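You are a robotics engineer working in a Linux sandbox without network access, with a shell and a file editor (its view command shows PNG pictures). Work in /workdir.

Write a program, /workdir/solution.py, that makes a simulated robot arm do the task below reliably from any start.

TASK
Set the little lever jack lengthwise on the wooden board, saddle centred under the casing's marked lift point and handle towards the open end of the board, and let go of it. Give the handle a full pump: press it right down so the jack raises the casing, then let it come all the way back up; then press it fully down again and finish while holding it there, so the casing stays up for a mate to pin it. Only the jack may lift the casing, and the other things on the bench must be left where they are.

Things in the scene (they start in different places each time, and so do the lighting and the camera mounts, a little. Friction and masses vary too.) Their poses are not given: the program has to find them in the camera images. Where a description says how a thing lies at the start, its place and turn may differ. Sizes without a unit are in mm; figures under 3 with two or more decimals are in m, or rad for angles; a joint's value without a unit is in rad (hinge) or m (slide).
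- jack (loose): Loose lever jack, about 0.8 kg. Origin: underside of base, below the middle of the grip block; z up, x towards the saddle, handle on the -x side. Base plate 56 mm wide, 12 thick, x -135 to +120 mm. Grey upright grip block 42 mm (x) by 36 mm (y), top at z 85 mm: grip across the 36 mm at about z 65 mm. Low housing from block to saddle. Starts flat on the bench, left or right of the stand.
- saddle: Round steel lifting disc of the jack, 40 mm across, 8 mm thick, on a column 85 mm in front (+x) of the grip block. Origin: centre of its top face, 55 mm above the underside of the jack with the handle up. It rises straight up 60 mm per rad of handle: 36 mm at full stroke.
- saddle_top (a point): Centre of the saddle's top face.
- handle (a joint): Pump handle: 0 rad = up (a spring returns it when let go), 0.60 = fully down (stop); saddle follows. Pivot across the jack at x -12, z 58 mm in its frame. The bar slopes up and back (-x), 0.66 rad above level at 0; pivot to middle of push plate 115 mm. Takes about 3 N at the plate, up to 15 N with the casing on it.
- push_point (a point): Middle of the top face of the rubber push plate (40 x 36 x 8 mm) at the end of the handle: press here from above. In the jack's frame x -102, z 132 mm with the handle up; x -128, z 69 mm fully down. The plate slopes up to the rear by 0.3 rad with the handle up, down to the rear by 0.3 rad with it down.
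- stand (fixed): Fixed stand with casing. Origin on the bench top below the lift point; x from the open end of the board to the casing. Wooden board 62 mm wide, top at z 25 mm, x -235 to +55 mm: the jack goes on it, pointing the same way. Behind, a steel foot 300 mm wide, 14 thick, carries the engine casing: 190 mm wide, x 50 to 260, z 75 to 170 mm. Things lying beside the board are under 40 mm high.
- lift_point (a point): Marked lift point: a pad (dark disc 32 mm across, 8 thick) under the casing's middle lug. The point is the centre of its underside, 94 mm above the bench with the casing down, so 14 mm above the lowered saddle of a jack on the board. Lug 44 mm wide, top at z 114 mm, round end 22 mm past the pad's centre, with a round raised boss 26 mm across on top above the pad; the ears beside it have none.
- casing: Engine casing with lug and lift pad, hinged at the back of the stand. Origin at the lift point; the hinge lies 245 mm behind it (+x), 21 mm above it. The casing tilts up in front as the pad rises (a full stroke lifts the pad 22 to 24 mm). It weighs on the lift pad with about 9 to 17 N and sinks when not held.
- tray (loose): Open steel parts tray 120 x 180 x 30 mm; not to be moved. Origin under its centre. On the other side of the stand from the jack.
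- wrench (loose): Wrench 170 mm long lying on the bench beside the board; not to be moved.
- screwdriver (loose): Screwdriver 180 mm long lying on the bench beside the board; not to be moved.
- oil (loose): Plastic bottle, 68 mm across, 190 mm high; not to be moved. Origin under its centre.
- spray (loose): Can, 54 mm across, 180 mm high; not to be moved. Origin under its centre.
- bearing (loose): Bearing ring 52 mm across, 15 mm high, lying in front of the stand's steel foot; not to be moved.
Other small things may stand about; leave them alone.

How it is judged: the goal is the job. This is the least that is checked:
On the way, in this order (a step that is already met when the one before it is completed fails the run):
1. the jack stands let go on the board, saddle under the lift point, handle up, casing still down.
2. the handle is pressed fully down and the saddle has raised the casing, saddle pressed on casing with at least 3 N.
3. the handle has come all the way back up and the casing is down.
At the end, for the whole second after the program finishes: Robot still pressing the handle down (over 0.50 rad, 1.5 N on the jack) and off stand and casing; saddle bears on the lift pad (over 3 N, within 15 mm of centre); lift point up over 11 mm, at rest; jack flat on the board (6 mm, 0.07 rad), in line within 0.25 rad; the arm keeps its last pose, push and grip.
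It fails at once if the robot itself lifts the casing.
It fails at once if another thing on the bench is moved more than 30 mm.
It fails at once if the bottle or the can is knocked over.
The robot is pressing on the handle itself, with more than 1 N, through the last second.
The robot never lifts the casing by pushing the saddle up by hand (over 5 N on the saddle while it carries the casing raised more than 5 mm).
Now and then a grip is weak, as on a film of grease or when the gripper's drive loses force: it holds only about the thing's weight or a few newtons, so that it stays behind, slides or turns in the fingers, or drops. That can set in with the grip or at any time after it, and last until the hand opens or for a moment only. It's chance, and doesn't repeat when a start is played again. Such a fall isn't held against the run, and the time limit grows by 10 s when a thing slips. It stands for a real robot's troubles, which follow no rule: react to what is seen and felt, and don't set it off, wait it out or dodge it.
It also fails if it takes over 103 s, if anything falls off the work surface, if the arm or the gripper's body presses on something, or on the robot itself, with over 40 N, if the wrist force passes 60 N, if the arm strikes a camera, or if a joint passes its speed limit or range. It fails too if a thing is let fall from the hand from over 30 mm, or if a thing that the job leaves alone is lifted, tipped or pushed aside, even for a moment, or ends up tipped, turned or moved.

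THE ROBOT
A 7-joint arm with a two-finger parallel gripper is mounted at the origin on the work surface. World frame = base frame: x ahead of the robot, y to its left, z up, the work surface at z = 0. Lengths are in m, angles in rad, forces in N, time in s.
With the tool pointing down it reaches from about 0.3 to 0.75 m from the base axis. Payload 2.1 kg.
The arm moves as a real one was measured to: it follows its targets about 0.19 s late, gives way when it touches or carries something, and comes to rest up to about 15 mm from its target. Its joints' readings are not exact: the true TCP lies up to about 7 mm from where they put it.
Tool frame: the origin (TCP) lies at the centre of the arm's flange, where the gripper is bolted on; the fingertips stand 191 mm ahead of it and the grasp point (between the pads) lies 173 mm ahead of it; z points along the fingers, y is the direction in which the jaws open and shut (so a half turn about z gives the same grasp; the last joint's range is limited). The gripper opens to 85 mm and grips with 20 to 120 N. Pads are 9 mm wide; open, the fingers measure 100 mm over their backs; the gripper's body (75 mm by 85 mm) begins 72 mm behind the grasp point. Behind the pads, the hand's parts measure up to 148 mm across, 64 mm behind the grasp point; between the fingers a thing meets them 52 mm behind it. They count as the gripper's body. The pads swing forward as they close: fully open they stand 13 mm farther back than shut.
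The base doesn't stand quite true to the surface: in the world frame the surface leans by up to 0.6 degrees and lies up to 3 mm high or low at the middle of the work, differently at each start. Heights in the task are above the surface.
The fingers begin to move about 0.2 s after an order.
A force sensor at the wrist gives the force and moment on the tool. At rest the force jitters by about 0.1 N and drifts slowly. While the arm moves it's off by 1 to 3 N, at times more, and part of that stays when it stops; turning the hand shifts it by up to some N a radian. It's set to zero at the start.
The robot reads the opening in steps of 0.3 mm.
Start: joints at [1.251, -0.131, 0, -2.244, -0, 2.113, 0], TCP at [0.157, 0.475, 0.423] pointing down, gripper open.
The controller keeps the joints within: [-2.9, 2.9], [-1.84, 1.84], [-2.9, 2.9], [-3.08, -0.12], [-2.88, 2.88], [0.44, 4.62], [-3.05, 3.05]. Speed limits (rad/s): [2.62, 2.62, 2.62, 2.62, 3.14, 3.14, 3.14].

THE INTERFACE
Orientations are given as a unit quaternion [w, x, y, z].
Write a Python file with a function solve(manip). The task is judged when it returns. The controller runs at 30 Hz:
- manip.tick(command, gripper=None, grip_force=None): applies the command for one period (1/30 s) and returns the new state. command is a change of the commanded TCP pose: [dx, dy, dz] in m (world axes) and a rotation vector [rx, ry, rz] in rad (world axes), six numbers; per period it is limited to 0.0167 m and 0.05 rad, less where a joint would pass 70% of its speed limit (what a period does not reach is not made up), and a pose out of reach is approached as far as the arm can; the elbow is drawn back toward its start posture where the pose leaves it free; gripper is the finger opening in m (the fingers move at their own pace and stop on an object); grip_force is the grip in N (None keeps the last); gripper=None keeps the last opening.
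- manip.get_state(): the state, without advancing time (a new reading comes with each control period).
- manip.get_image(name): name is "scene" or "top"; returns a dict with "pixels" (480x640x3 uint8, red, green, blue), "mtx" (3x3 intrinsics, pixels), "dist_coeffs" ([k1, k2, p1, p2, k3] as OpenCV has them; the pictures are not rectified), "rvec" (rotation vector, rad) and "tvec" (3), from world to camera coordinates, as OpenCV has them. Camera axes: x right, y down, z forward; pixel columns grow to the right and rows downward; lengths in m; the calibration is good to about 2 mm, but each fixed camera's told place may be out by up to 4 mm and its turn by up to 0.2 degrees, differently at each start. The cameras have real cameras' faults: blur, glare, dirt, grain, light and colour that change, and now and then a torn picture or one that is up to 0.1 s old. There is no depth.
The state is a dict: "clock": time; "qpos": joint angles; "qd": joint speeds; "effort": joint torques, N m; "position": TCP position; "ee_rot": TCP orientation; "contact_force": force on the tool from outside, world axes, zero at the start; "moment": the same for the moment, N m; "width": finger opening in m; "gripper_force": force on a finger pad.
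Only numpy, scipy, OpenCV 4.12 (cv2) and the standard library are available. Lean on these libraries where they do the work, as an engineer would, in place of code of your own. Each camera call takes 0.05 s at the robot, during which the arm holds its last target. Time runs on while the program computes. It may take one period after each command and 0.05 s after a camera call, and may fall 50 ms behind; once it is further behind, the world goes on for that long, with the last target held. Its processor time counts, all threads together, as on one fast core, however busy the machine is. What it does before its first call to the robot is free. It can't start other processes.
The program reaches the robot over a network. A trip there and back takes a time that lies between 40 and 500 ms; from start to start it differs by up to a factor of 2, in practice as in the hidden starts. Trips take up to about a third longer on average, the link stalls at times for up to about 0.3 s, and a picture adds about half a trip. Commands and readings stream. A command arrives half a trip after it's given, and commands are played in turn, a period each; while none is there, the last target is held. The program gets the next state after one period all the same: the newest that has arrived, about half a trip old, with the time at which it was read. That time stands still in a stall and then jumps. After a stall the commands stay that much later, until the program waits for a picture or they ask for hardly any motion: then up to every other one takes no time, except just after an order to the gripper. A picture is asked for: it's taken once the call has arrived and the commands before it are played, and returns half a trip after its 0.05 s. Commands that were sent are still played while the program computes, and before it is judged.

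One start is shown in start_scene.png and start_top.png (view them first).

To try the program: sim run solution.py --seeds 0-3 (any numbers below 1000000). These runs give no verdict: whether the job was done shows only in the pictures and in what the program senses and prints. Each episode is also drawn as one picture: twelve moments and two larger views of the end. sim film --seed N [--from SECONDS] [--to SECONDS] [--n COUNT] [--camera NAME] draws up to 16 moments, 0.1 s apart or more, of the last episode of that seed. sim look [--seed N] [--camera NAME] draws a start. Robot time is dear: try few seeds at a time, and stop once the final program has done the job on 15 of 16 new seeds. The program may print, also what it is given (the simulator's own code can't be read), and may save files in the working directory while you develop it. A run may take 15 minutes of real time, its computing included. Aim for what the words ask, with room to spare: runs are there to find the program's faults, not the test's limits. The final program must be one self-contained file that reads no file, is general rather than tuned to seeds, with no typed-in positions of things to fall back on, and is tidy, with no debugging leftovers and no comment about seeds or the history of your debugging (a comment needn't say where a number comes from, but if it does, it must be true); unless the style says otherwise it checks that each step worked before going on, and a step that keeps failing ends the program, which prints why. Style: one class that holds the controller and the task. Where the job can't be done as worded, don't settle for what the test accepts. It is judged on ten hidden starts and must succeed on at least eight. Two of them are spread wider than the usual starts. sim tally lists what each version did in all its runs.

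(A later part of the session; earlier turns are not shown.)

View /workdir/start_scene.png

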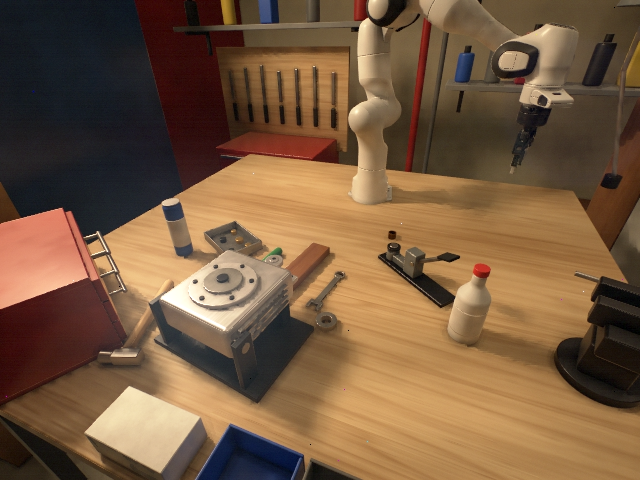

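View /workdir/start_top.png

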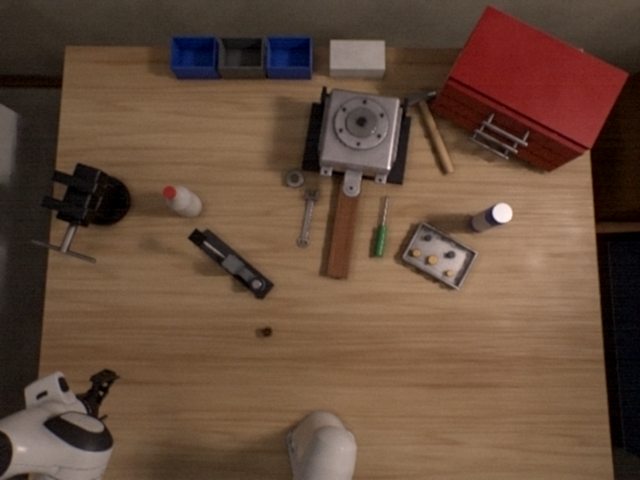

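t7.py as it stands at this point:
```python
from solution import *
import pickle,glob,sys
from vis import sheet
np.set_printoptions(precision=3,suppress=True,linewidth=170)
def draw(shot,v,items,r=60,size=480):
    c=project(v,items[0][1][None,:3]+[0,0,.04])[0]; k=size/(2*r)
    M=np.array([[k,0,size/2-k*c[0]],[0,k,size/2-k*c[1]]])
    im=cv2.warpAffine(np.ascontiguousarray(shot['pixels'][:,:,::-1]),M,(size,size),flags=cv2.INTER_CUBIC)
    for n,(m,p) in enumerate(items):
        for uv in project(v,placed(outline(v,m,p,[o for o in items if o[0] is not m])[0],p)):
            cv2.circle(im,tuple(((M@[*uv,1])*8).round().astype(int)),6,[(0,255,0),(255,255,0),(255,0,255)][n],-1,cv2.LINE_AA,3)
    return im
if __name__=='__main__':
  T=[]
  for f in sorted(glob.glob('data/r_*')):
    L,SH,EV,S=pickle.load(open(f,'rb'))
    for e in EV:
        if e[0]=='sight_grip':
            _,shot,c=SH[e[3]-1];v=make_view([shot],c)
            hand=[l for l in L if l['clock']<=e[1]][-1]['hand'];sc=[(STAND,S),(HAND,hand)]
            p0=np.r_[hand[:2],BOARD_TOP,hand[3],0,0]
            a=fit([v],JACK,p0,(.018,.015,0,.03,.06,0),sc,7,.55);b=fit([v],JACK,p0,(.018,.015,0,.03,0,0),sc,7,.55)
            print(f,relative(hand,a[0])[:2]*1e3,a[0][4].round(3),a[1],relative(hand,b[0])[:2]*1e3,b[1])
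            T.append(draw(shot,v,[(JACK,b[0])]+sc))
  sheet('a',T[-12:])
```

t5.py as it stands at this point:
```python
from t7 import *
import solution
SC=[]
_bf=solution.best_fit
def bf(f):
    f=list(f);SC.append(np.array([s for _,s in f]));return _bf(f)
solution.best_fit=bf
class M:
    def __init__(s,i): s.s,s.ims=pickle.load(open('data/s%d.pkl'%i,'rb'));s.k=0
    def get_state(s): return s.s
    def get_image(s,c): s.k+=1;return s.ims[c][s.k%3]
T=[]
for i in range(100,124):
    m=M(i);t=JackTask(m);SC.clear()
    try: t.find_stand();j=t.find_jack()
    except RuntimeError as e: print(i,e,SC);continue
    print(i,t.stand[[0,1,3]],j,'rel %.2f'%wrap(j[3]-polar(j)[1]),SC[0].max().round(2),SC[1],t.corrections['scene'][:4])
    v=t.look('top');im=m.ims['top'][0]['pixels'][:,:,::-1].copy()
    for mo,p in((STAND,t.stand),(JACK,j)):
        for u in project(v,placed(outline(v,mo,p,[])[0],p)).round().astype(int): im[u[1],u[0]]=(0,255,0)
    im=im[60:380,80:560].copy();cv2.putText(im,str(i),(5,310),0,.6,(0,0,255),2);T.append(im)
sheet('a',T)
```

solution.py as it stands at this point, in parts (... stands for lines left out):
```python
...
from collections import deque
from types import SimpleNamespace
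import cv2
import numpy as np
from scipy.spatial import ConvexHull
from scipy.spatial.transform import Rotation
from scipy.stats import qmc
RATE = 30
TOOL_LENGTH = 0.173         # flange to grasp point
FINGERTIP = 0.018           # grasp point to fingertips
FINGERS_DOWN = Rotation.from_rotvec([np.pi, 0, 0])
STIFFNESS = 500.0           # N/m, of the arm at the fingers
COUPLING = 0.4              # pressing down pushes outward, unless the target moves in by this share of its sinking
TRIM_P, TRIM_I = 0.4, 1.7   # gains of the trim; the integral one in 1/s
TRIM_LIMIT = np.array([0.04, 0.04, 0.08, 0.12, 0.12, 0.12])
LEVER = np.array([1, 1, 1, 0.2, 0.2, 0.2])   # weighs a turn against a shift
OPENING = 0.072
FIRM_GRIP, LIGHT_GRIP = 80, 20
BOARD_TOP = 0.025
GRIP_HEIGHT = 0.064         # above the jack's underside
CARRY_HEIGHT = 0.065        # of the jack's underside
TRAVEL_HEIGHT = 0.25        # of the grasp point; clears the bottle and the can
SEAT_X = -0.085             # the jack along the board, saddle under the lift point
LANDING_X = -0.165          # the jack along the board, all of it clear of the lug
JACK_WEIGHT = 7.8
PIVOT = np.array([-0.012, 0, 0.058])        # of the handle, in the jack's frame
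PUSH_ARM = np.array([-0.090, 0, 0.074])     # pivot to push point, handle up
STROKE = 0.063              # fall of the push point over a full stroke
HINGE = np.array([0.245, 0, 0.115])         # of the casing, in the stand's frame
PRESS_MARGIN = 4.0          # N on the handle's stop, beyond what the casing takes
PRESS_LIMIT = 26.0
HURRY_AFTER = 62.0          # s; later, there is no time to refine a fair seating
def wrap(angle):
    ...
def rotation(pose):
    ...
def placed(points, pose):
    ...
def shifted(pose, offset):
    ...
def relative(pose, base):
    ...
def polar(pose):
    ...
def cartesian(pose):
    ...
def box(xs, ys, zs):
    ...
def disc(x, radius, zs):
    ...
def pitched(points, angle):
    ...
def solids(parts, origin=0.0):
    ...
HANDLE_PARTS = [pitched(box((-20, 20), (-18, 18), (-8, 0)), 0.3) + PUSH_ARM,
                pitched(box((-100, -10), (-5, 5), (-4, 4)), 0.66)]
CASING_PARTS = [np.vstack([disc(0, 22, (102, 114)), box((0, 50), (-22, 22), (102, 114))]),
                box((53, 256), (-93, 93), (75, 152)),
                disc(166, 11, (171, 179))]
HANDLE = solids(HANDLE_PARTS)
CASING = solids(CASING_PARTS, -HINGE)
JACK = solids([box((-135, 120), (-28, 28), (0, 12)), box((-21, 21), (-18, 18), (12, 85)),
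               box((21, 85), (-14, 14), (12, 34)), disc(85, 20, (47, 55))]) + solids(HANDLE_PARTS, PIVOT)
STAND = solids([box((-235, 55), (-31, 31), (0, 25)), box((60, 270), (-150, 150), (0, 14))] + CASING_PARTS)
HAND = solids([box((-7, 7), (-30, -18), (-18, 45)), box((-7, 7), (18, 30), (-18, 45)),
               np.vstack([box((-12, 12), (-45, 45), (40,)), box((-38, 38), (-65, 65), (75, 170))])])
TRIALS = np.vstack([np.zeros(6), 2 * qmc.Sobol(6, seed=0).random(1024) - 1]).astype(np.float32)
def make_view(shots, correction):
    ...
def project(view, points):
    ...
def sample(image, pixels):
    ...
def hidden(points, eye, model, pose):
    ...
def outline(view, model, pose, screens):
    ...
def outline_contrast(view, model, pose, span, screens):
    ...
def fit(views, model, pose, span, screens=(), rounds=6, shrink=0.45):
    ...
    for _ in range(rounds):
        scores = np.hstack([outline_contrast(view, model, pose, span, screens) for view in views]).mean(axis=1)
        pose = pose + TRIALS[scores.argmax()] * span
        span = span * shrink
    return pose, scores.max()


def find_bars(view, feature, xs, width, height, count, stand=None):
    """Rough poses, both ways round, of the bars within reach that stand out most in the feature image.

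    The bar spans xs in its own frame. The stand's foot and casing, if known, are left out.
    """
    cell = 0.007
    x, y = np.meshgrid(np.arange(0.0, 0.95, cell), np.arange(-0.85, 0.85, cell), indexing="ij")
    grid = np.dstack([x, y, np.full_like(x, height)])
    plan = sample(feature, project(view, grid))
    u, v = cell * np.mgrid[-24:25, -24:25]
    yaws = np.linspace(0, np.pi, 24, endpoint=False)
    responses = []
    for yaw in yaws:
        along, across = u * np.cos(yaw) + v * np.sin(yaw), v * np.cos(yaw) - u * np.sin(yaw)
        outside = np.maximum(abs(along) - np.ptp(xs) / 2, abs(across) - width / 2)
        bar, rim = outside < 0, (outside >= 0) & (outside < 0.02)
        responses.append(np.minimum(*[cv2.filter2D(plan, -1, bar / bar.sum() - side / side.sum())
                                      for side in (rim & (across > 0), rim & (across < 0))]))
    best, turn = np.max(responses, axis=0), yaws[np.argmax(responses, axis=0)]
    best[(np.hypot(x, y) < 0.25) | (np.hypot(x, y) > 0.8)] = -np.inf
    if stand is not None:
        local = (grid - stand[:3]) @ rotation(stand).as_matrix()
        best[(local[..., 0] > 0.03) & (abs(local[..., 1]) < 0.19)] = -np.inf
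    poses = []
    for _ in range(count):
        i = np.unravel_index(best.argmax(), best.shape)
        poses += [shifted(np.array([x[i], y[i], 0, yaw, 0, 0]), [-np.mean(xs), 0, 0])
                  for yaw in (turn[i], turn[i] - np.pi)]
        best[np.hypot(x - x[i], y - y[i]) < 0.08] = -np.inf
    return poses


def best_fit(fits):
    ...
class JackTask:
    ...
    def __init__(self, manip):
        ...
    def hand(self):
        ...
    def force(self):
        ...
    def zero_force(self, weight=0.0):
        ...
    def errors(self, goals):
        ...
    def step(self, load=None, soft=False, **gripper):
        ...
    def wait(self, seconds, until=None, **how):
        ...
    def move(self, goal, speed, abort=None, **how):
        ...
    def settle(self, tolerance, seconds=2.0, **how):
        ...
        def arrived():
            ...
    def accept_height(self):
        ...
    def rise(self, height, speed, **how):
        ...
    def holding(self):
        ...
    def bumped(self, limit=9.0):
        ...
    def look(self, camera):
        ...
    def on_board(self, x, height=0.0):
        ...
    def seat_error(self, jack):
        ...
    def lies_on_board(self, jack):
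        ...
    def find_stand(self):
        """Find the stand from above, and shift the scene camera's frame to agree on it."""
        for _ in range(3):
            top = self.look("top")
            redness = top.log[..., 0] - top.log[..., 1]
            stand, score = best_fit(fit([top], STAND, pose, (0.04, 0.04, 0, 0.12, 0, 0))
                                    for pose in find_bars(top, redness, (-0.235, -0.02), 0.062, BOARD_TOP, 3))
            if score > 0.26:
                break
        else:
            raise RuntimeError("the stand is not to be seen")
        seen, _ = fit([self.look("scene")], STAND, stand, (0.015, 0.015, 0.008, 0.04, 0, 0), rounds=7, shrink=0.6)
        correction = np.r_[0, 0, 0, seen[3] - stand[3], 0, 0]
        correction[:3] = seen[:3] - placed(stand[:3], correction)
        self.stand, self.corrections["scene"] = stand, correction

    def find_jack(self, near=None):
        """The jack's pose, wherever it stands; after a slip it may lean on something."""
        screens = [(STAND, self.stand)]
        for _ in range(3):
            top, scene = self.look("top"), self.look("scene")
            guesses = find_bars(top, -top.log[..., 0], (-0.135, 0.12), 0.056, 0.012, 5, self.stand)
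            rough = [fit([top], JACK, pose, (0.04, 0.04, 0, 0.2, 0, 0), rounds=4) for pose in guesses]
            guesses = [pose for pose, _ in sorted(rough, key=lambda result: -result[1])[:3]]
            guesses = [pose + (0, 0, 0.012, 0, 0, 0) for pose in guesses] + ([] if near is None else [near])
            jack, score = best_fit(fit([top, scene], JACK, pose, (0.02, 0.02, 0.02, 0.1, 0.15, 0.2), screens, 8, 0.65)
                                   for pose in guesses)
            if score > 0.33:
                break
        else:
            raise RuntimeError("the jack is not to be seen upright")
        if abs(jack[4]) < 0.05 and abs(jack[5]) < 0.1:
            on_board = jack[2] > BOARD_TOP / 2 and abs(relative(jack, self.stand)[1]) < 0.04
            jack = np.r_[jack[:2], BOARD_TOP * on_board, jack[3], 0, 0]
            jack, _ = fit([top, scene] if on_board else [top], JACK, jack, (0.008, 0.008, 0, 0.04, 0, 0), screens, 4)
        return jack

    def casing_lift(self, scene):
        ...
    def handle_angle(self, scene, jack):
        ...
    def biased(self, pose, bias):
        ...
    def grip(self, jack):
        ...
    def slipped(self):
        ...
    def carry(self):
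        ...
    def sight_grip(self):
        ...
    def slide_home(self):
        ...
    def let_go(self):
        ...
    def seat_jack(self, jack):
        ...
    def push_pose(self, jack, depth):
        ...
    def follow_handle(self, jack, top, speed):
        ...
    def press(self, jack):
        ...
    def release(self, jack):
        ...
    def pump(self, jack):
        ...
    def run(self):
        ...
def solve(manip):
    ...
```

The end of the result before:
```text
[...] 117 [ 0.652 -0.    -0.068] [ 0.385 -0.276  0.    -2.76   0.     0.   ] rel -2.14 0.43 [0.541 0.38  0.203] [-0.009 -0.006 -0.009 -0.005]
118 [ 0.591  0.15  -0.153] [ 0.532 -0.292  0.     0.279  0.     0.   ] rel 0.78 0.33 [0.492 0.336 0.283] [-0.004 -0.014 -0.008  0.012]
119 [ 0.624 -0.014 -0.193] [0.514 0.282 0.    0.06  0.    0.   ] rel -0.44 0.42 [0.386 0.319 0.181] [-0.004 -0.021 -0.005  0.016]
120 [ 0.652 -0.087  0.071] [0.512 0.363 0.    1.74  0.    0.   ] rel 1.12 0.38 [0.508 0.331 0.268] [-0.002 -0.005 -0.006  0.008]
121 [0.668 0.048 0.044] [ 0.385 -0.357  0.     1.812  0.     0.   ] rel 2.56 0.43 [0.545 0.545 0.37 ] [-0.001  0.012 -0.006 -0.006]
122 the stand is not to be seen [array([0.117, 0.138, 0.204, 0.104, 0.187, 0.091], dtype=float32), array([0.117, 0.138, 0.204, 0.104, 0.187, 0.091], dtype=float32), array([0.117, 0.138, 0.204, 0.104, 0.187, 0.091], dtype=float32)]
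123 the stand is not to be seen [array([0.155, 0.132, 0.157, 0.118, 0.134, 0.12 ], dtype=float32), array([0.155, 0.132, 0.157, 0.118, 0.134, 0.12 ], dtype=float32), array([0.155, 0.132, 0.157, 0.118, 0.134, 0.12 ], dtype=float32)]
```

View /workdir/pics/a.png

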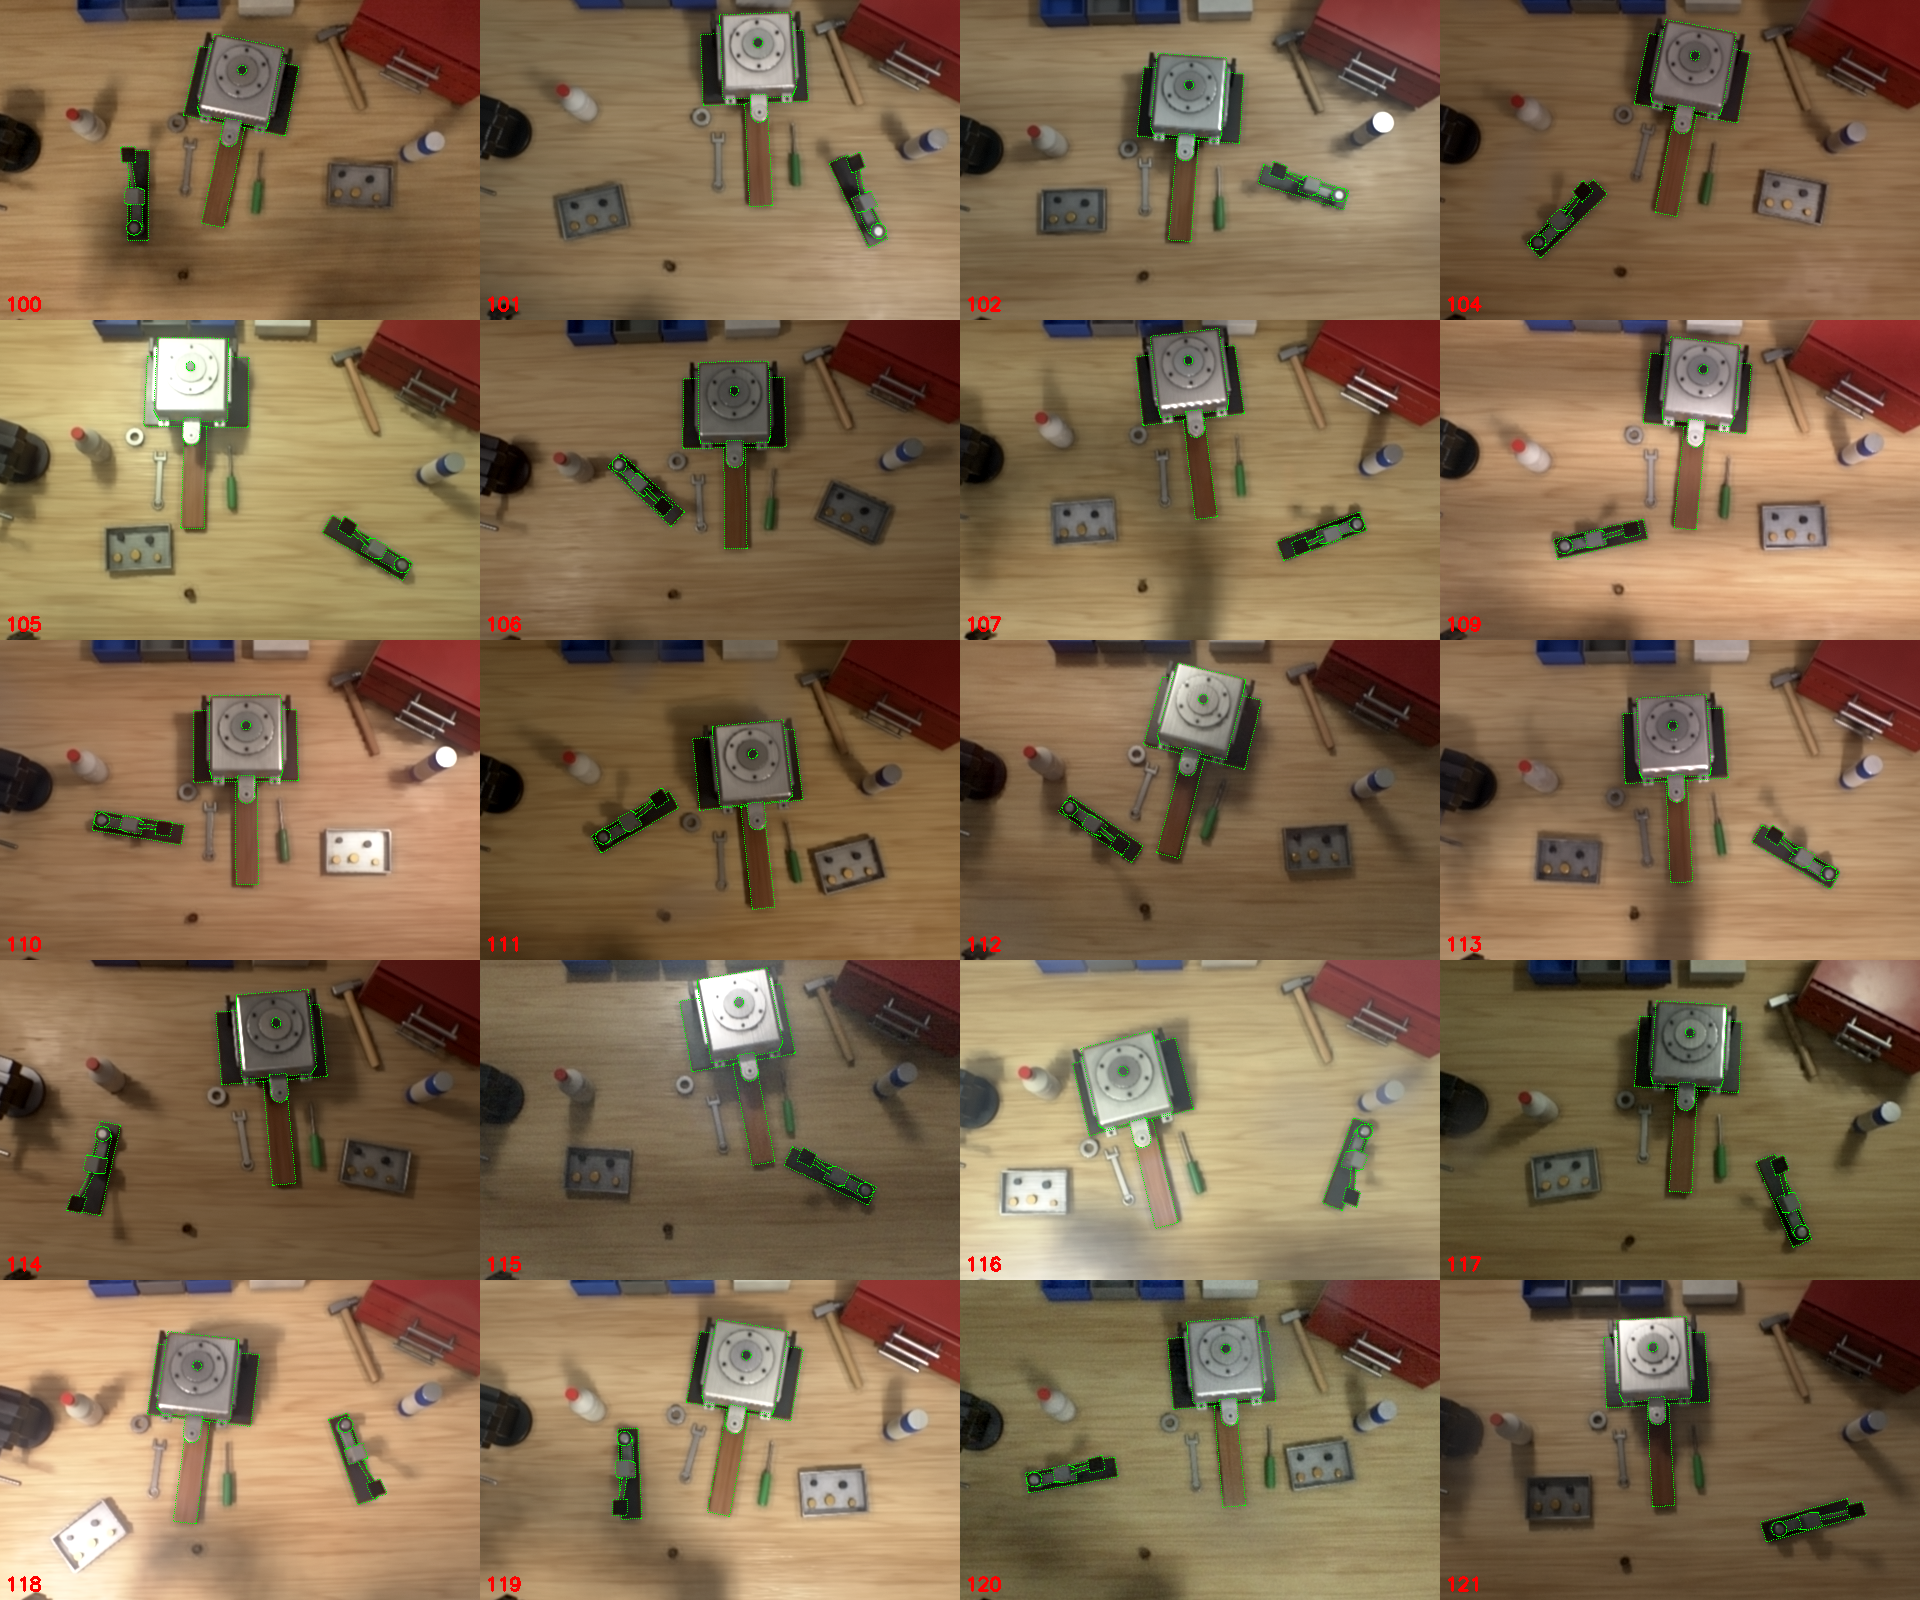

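```bash
cd /workdir; cat > t9.py <<'E'
from t7 import *
T=[]
for i in (103,108,122,123):
    ims=pickle.load(open('data/s%d.pkl'%i,'rb'))[1]
    v=make_view(ims['top'],np.zeros(6)); r=v.log[...,0]-v.log[...,1]
    im=ims['top'][0]['pixels'][:,:,::-1].copy()
    for p in find_bars(v,r,(-.235,-.02),.062,.025,3)[::2]:
        u=project(v,placed(np.array([[-.235,0,.025],[-.02,0,.025]]),p)).astype(int);cv2.line(im,u[0],u[1],(0,255,0))
    T+=[im,cv2.cvtColor(np.clip(128+600*(r-np.median(r)),0,255).astype(np.uint8),cv2.COLOR_GRAY2BGR),ims['scene'][0]['pixels'][:,:,::-1]]
sheet('a',T,3)
E
python3 t9.py
```

View /workdir/pics/a.png

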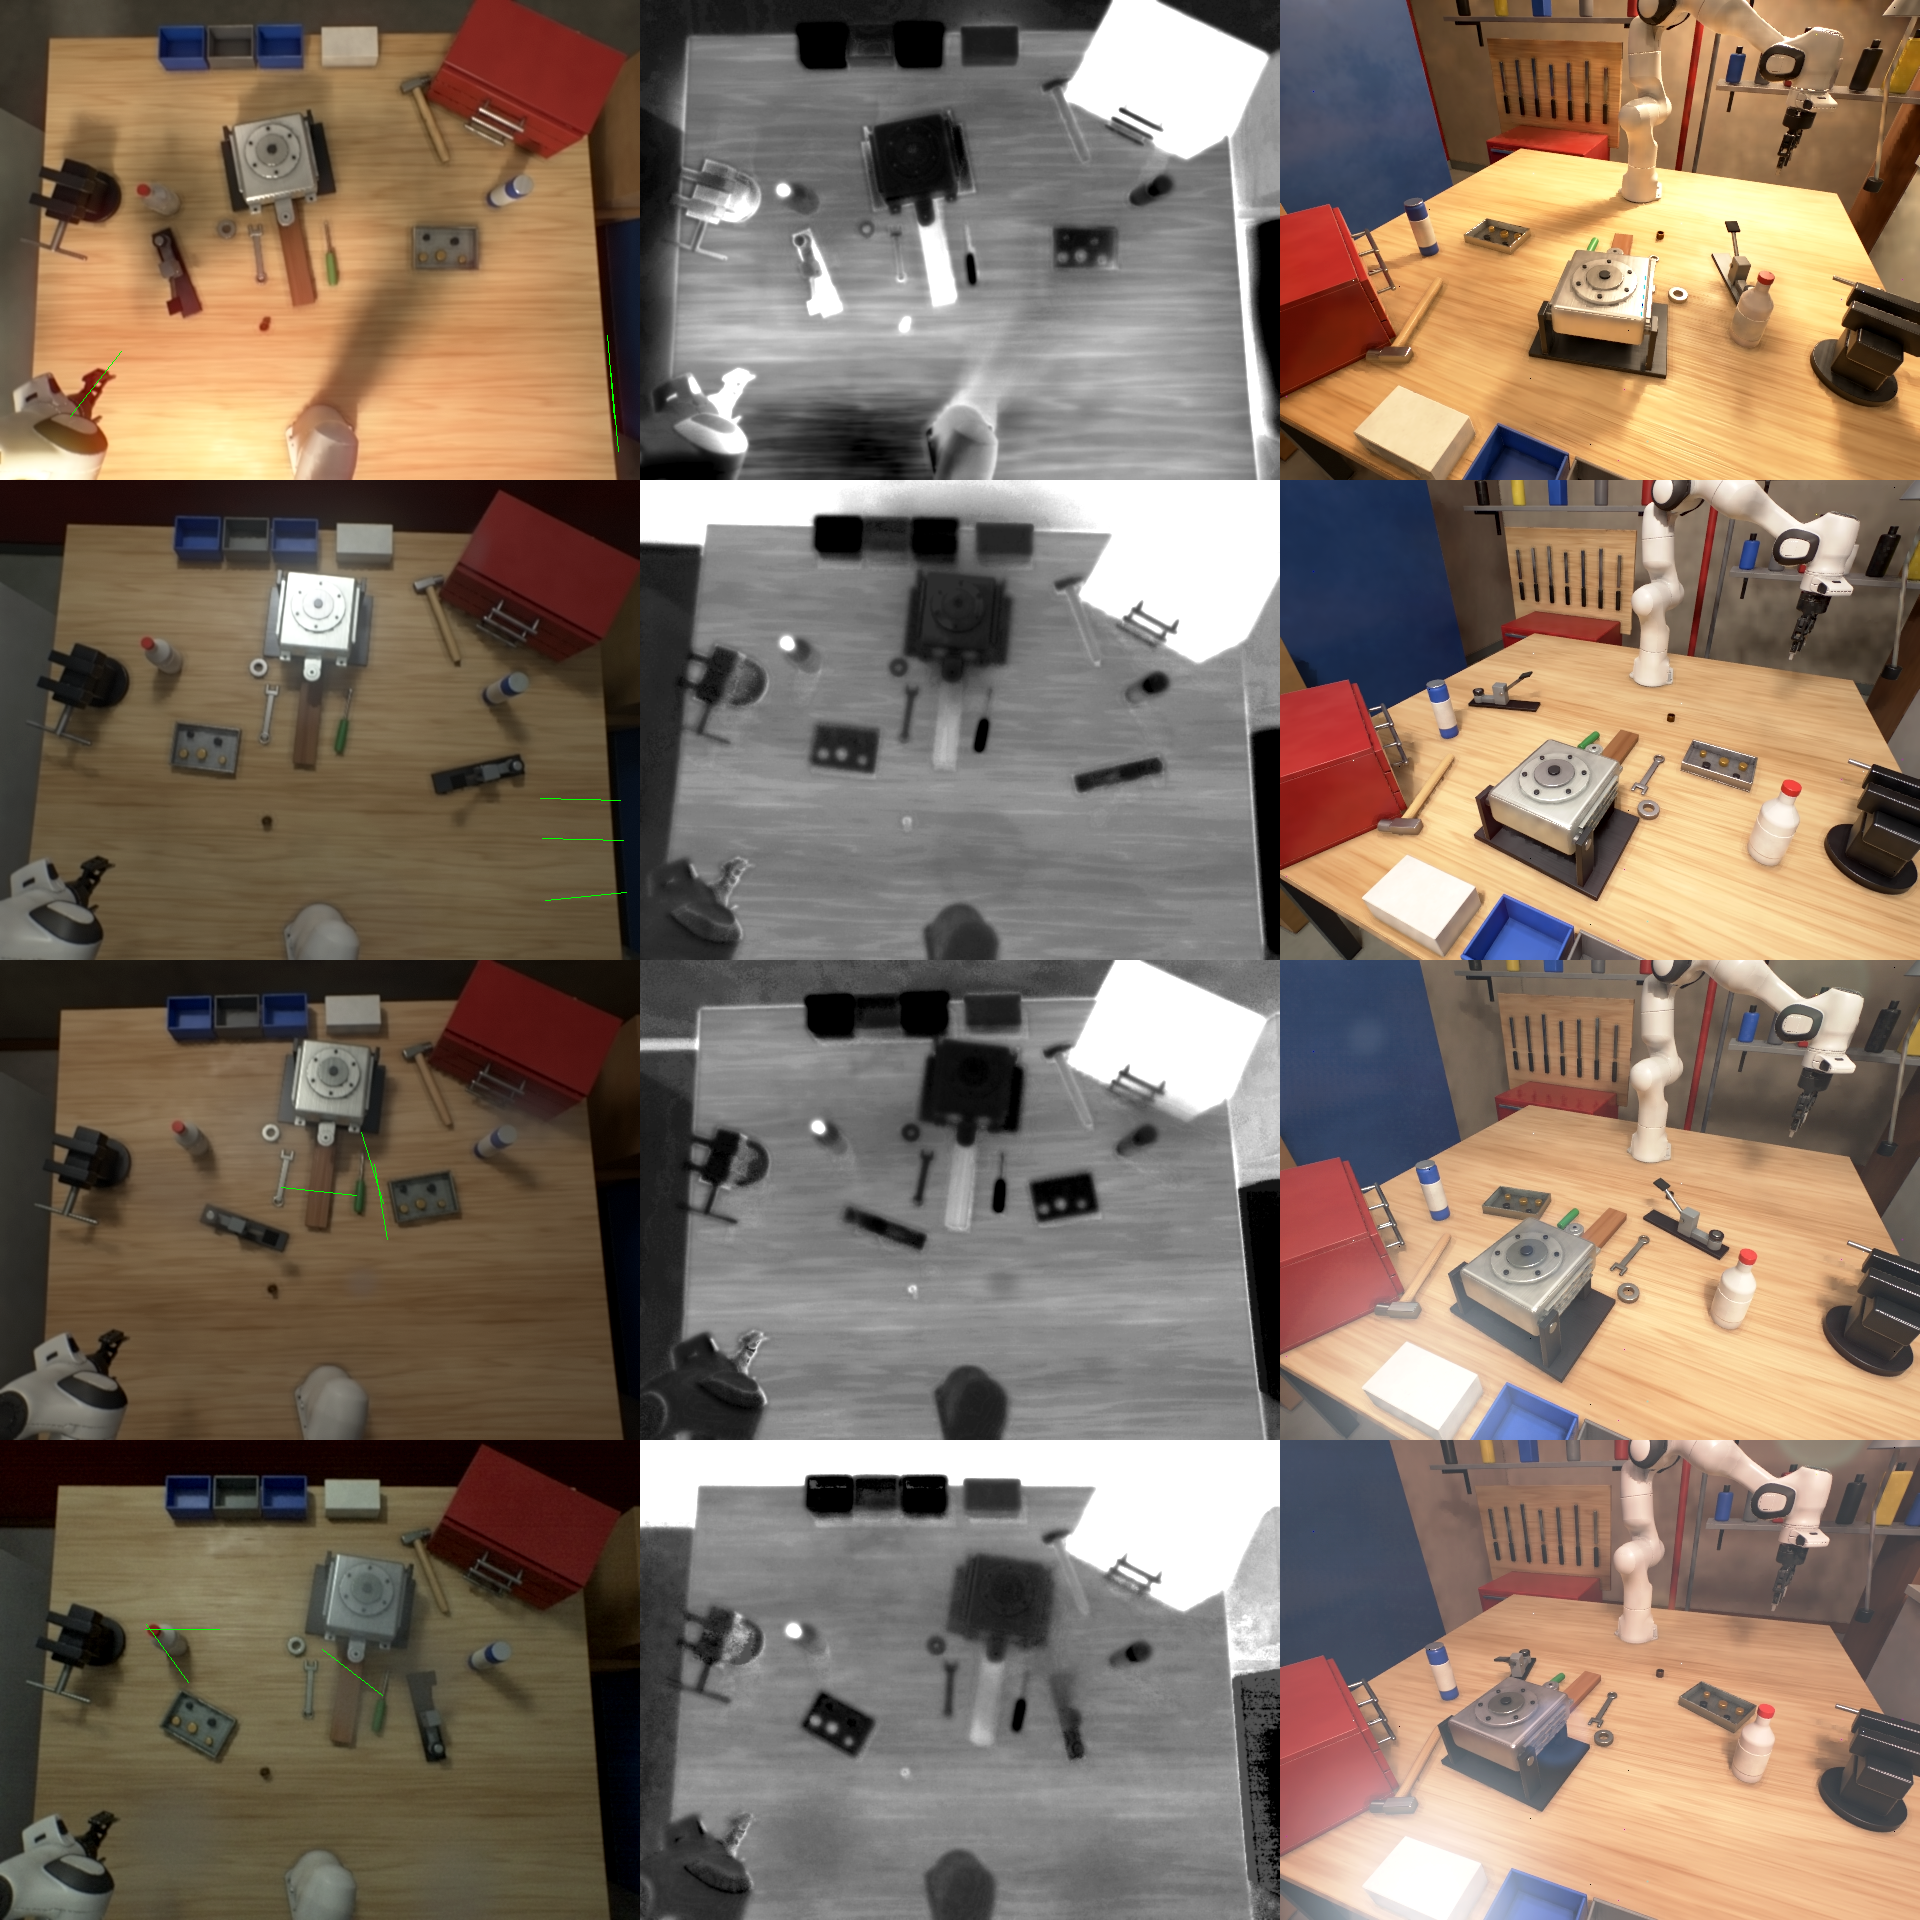

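```bash
cd /workdir; python3 - <<'E'
s=open('solution.py').read()
def rep(a,b,n=1):
    global s
    assert s.count(a)==n,(a,s.count(a))
    s=s.replace(a,b)
a=s.index("        bar, rim = outside < 0");b=s.index("    best, turn = np.max")
s=s[:a]+'''        window = (outside < 0.025) / np.sum(outside < 0.025)
        shape = (outside < 0) - np.sum(window * (outside < 0))
        shape /= np.sqrt(np.sum(window * shape ** 2))
        variance = cv2.filter2D(plan ** 2, -1, window) - cv2.filter2D(plan, -1, window) ** 2
        responses.append(cv2.filter2D(plan, -1, window * shape) / np.sqrt(variance + floor ** 2))
'''+s[b:]
rep("def find_bars(view, feature, xs, width, height, count, stand=None):","def find_bars(view, feature, floor, xs, width, height, stand=None):")
rep("""    The bar spans xs in its own frame. The stand's foot and casing, if known, are left out.
""","""    The measure is normalised correlation, damped where the feature varies by less than floor.
    The bar spans xs in its own frame. The stand's foot and casing, if known, are left out.
""")
rep("for _ in range(count):","for _ in range(4):")
rep("find_bars(top, redness, (-0.235, -0.02), 0.062, BOARD_TOP, 3))","find_bars(top, redness, 0.03, (-0.235, -0.01), 0.062, BOARD_TOP))")
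rep("find_bars(top, -top.log[..., 0], (-0.135, 0.12), 0.056, 0.012, 5, self.stand)","find_bars(top, -top.log[..., 0], 0.1, (-0.135, 0.12), 0.056, 0.012, self.stand)")
open('solution.py','w').write(s)
E
cat > t5.py <<'E'
from t7 import *
import solution
SC=[];FB=[]
_bf=solution.best_fit
def bf(f):
    f=list(f);SC.append(np.array([s for _,s in f]));return _bf(f)
solution.best_fit=bf
_fb=solution.find_bars
def fb(*a):
    r=_fb(*a);FB.append(r);return r
solution.find_bars=fb
class M:
    def __init__(s,i): s.s,s.ims=pickle.load(open('data/s%d.pkl'%i,'rb'));s.k=0
    def get_state(s): return s.s
    def get_image(s,c): s.k+=1;return s.ims[c][s.k%3]
T=[]
for i in [*range(8),*range(100,124)]:
    m=M(i);t=JackTask(m);SC.clear();FB.clear()
    try: t.find_stand();j=t.find_jack()
    except RuntimeError as e: print(i,e,SC);continue
    rk=lambda F,p:(lambda d:(int(d.argmin())//2,round(d.min()*1e3)))(np.array([np.hypot(*(q-p)[:2])+.1*abs(wrap(q[3]-p[3])) for q in F]))
    print(i,t.stand[[0,1,3]],j[:4],'rel %.2f'%wrap(j[3]-polar(j)[1]),np.sort(SC[0])[-2:],SC[1],rk(FB[0],t.stand),rk(FB[1],j),relative(j,t.stand)[:2])
    if i in(103,108,122,123):
      for c in('top','scene'): T.append(draw(m.ims[c][0],t.look(c),[(JACK,j),(STAND,t.stand)],130))
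sheet('a',T)
E
OPENBLAS_NUM_THREADS=1 python3 t5.py
```

View /workdir/pics/a.png

```text
0 [ 0.582  0.055 -0.247] [ 0.444 -0.303  0.    -0.927] rel -0.33 [0.182 0.346] [0.513 0.342 0.32 ] (0, 12) (0, 3) [-0.046 -0.382]
1 [0.661 0.006 0.23 ] [ 0.553 -0.344  0.    -1.479] rel -0.92 [0.212 0.405] [0.51  0.334 0.251] (0, 13) (0, 6) [-0.184 -0.317]
2 [ 0.684  0.04  -0.21 ] [ 0.494 -0.25   0.    -0.268] rel 0.20 [0.282 0.485] [0.565 0.372 0.195] (0, 17) (0, 4) [-0.125 -0.324]
3 [0.628 0.028 0.037] [ 0.52  -0.312  0.     1.805] rel 2.34 [0.17  0.411] [0.565 0.376 0.185] (0, 7) (0, 7) [-0.121 -0.336]
4 [ 0.701  0.077 -0.214] [ 0.489 -0.398  0.     0.822] rel 1.51 [0.306 0.432] [0.509 0.386 0.191] (0, 14) (0, 6) [-0.106 -0.51 ]
5 [ 0.623 -0.078 -0.11 ] [ 0.508  0.265  0.    -1.704] rel -2.19 [0.151 0.408] [0.498 0.322 0.272] (0, 8) (0, 4) [-0.152  0.328]
6 [ 0.658 -0.039 -0.053] [ 0.596  0.308  0.    -1.452] rel -1.93 [0.228 0.424] [0.481 0.321 0.264] (0, 14) (0, 5) [-0.081  0.344]
7 [ 0.678  0.129 -0.131] [ 0.398 -0.397  0.     2.512] rel -2.99 [0.171 0.407] [0.552 0.335 0.18 ] (0, 10) (0, 5) [-0.209 -0.558]
100 [ 0.649  0.009 -0.229] [ 0.504  0.272  0.    -3.155] rel 2.63 [0.246 0.425] [0.452 0.327 0.203] (0, 12) (0, 4) [-0.202  0.224]
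101 [ 0.693 -0.081  0.051] [ 0.469 -0.367  0.    -2.712] rel -2.05 [0.155 0.448] [0.45  0.381 0.313] (0, 9) (0, 8) [-0.238 -0.274]
102 [ 0.619  0.028 -0.098] [ 0.528 -0.314  0.    -1.893] rel -1.36 [0.214 0.453] [0.48  0.182 0.333] (0, 11) (0, 14) [-0.057 -0.35 ]
103 [0.576 0.087 0.186] [0.448 0.408 0.    0.388] rel -0.35 [0.225 0.407] [0.466 0.332 0.26 ] (0, 18) (0, 2) [-0.067  0.339]
104 [ 0.674 -0.011 -0.185] [0.425 0.313 0.    2.351] rel 1.72 [0.243 0.43 ] [0.519 0.347 0.191] (0, 21) (0, 5) [-0.305  0.273]
105 [ 0.706  0.152 -0.005] [ 0.418 -0.34   0.    -2.102] rel -1.42 [0.199 0.37 ] [0.541 0.365 0.155] (0, 10) (0, 3) [-0.285 -0.494]
106 [ 0.644 -0.037 -0.02 ] [0.593 0.227 0.    0.796] rel 0.43 [0.235 0.444] [0.533 0.374 0.35 ] (0, 6) (0, 2) [-0.056  0.264]
107 [ 0.719 -0.006  0.118] [ 0.434 -0.372  0.    -1.237] rel -0.53 [0.216 0.479] [0.573 0.384 0.286] (0, 8) (0, 9) [-0.325 -0.33 ]
108 the stand is not to be seen [array([0.092, 0.177, 0.133, 0.09 , 0.152, 0.131, 0.148, 0.128], dtype=float32), array([0.092, 0.177, 0.133, 0.09 , 0.152, 0.131, 0.148, 0.128], dtype=float32), array([0.092, 0.177, 0.133, 0.09 , 0.152, 0.131, 0.148, 0.128], dtype=float32)]
109 [ 0.692 -0.052 -0.077] [0.422 0.209 0.    1.815] rel 1.36 [0.186 0.434] [0.561 0.357 0.289] (0, 10) (0, 6) [-0.29   0.239]
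110 [0.604 0.003 0.01 ] [0.531 0.317 0.    1.401] rel 0.86 [0.223 0.409] [0.526 0.34  0.255] (0, 10) (0, 9) [-0.07   0.314]
111 [ 0.54  -0.107  0.086] [0.553 0.241 0.    2.088] rel 1.68 [0.267 0.446] [0.571 0.361 0.184] (0, 20) (0, 4) [0.042 0.345]
112 [ 0.662  0.039 -0.237] [0.511 0.293 0.    0.986] rel 0.47 [0.218 0.354] [0.525 0.311 0.163] (0, 8) (0, 10) [-0.206  0.212]
113 [0.618 0.032 0.047] [ 0.449 -0.31   0.    -2.12 ] rel -1.51 [0.223 0.414] [0.504 0.336 0.149] (0, 12) (0, 5) [-0.185 -0.334]
114 [ 0.643 -0.096  0.097] [ 0.453  0.391  0.    -0.182] rel -0.89 [0.268 0.438] [0.409 0.33  0.193] (0, 9) (1, 20) [-0.142  0.503]
115 [ 0.693 -0.076  0.163] [ 0.42  -0.305  0.    -2.038] rel -1.41 [0.156 0.323] [0.481 0.319 0.152] (0, 51) (0, 10) [-0.307 -0.182]
116 [0.53  0.151 0.222] [ 0.46  -0.414  0.    -0.406] rel 0.33 [0.207 0.309] [0.475 0.286 0.271] (0, 8) (0, 4) [-0.192 -0.535]
117 [ 0.652 -0.    -0.068] [ 0.385 -0.276  0.    -2.762] rel -2.14 [0.186 0.434] [0.536 0.379 0.209] (0, 13) (0, 20) [-0.248 -0.293]
118 [ 0.592  0.15  -0.153] [ 0.532 -0.293  0.     0.281] rel 0.78 [0.254 0.33 ] [0.495 0.337 0.215] (0, 4) (0, 4) [ 0.008 -0.446]
119 [ 0.623 -0.014 -0.192] [ 0.517  0.287 -0.013  0.038] rel -0.47 [0.165 0.418] [0.392 0.322 0.181] (0, 16) (0, 16) [-0.162  0.276]
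120 [ 0.652 -0.087  0.07 ] [0.512 0.363 0.    1.741] rel 1.12 [0.171 0.377] [0.508 0.332 0.269] (0, 18) (0, 6) [-0.109  0.459]
121 [0.669 0.048 0.043] [ 0.385 -0.357  0.     1.81 ] rel 2.56 [0.194 0.432] [0.546 0.37  0.546] (0, 25) (0, 6) [-0.301 -0.392]
122 [ 0.683 -0.01  -0.156] [0.459 0.237 0.    1.198] rel 0.72 [0.166 0.356] [0.461 0.313 0.166] (0, 11) (0, 4) [-0.259  0.209]
123 [ 0.605 -0.093 -0.154] [ 0.438 -0.307  0.    -2.927] rel -2.32 [0.181 0.268] [0.415 0.273 0.209] (0, 7) (0, 16) [-0.132 -0.237]
```

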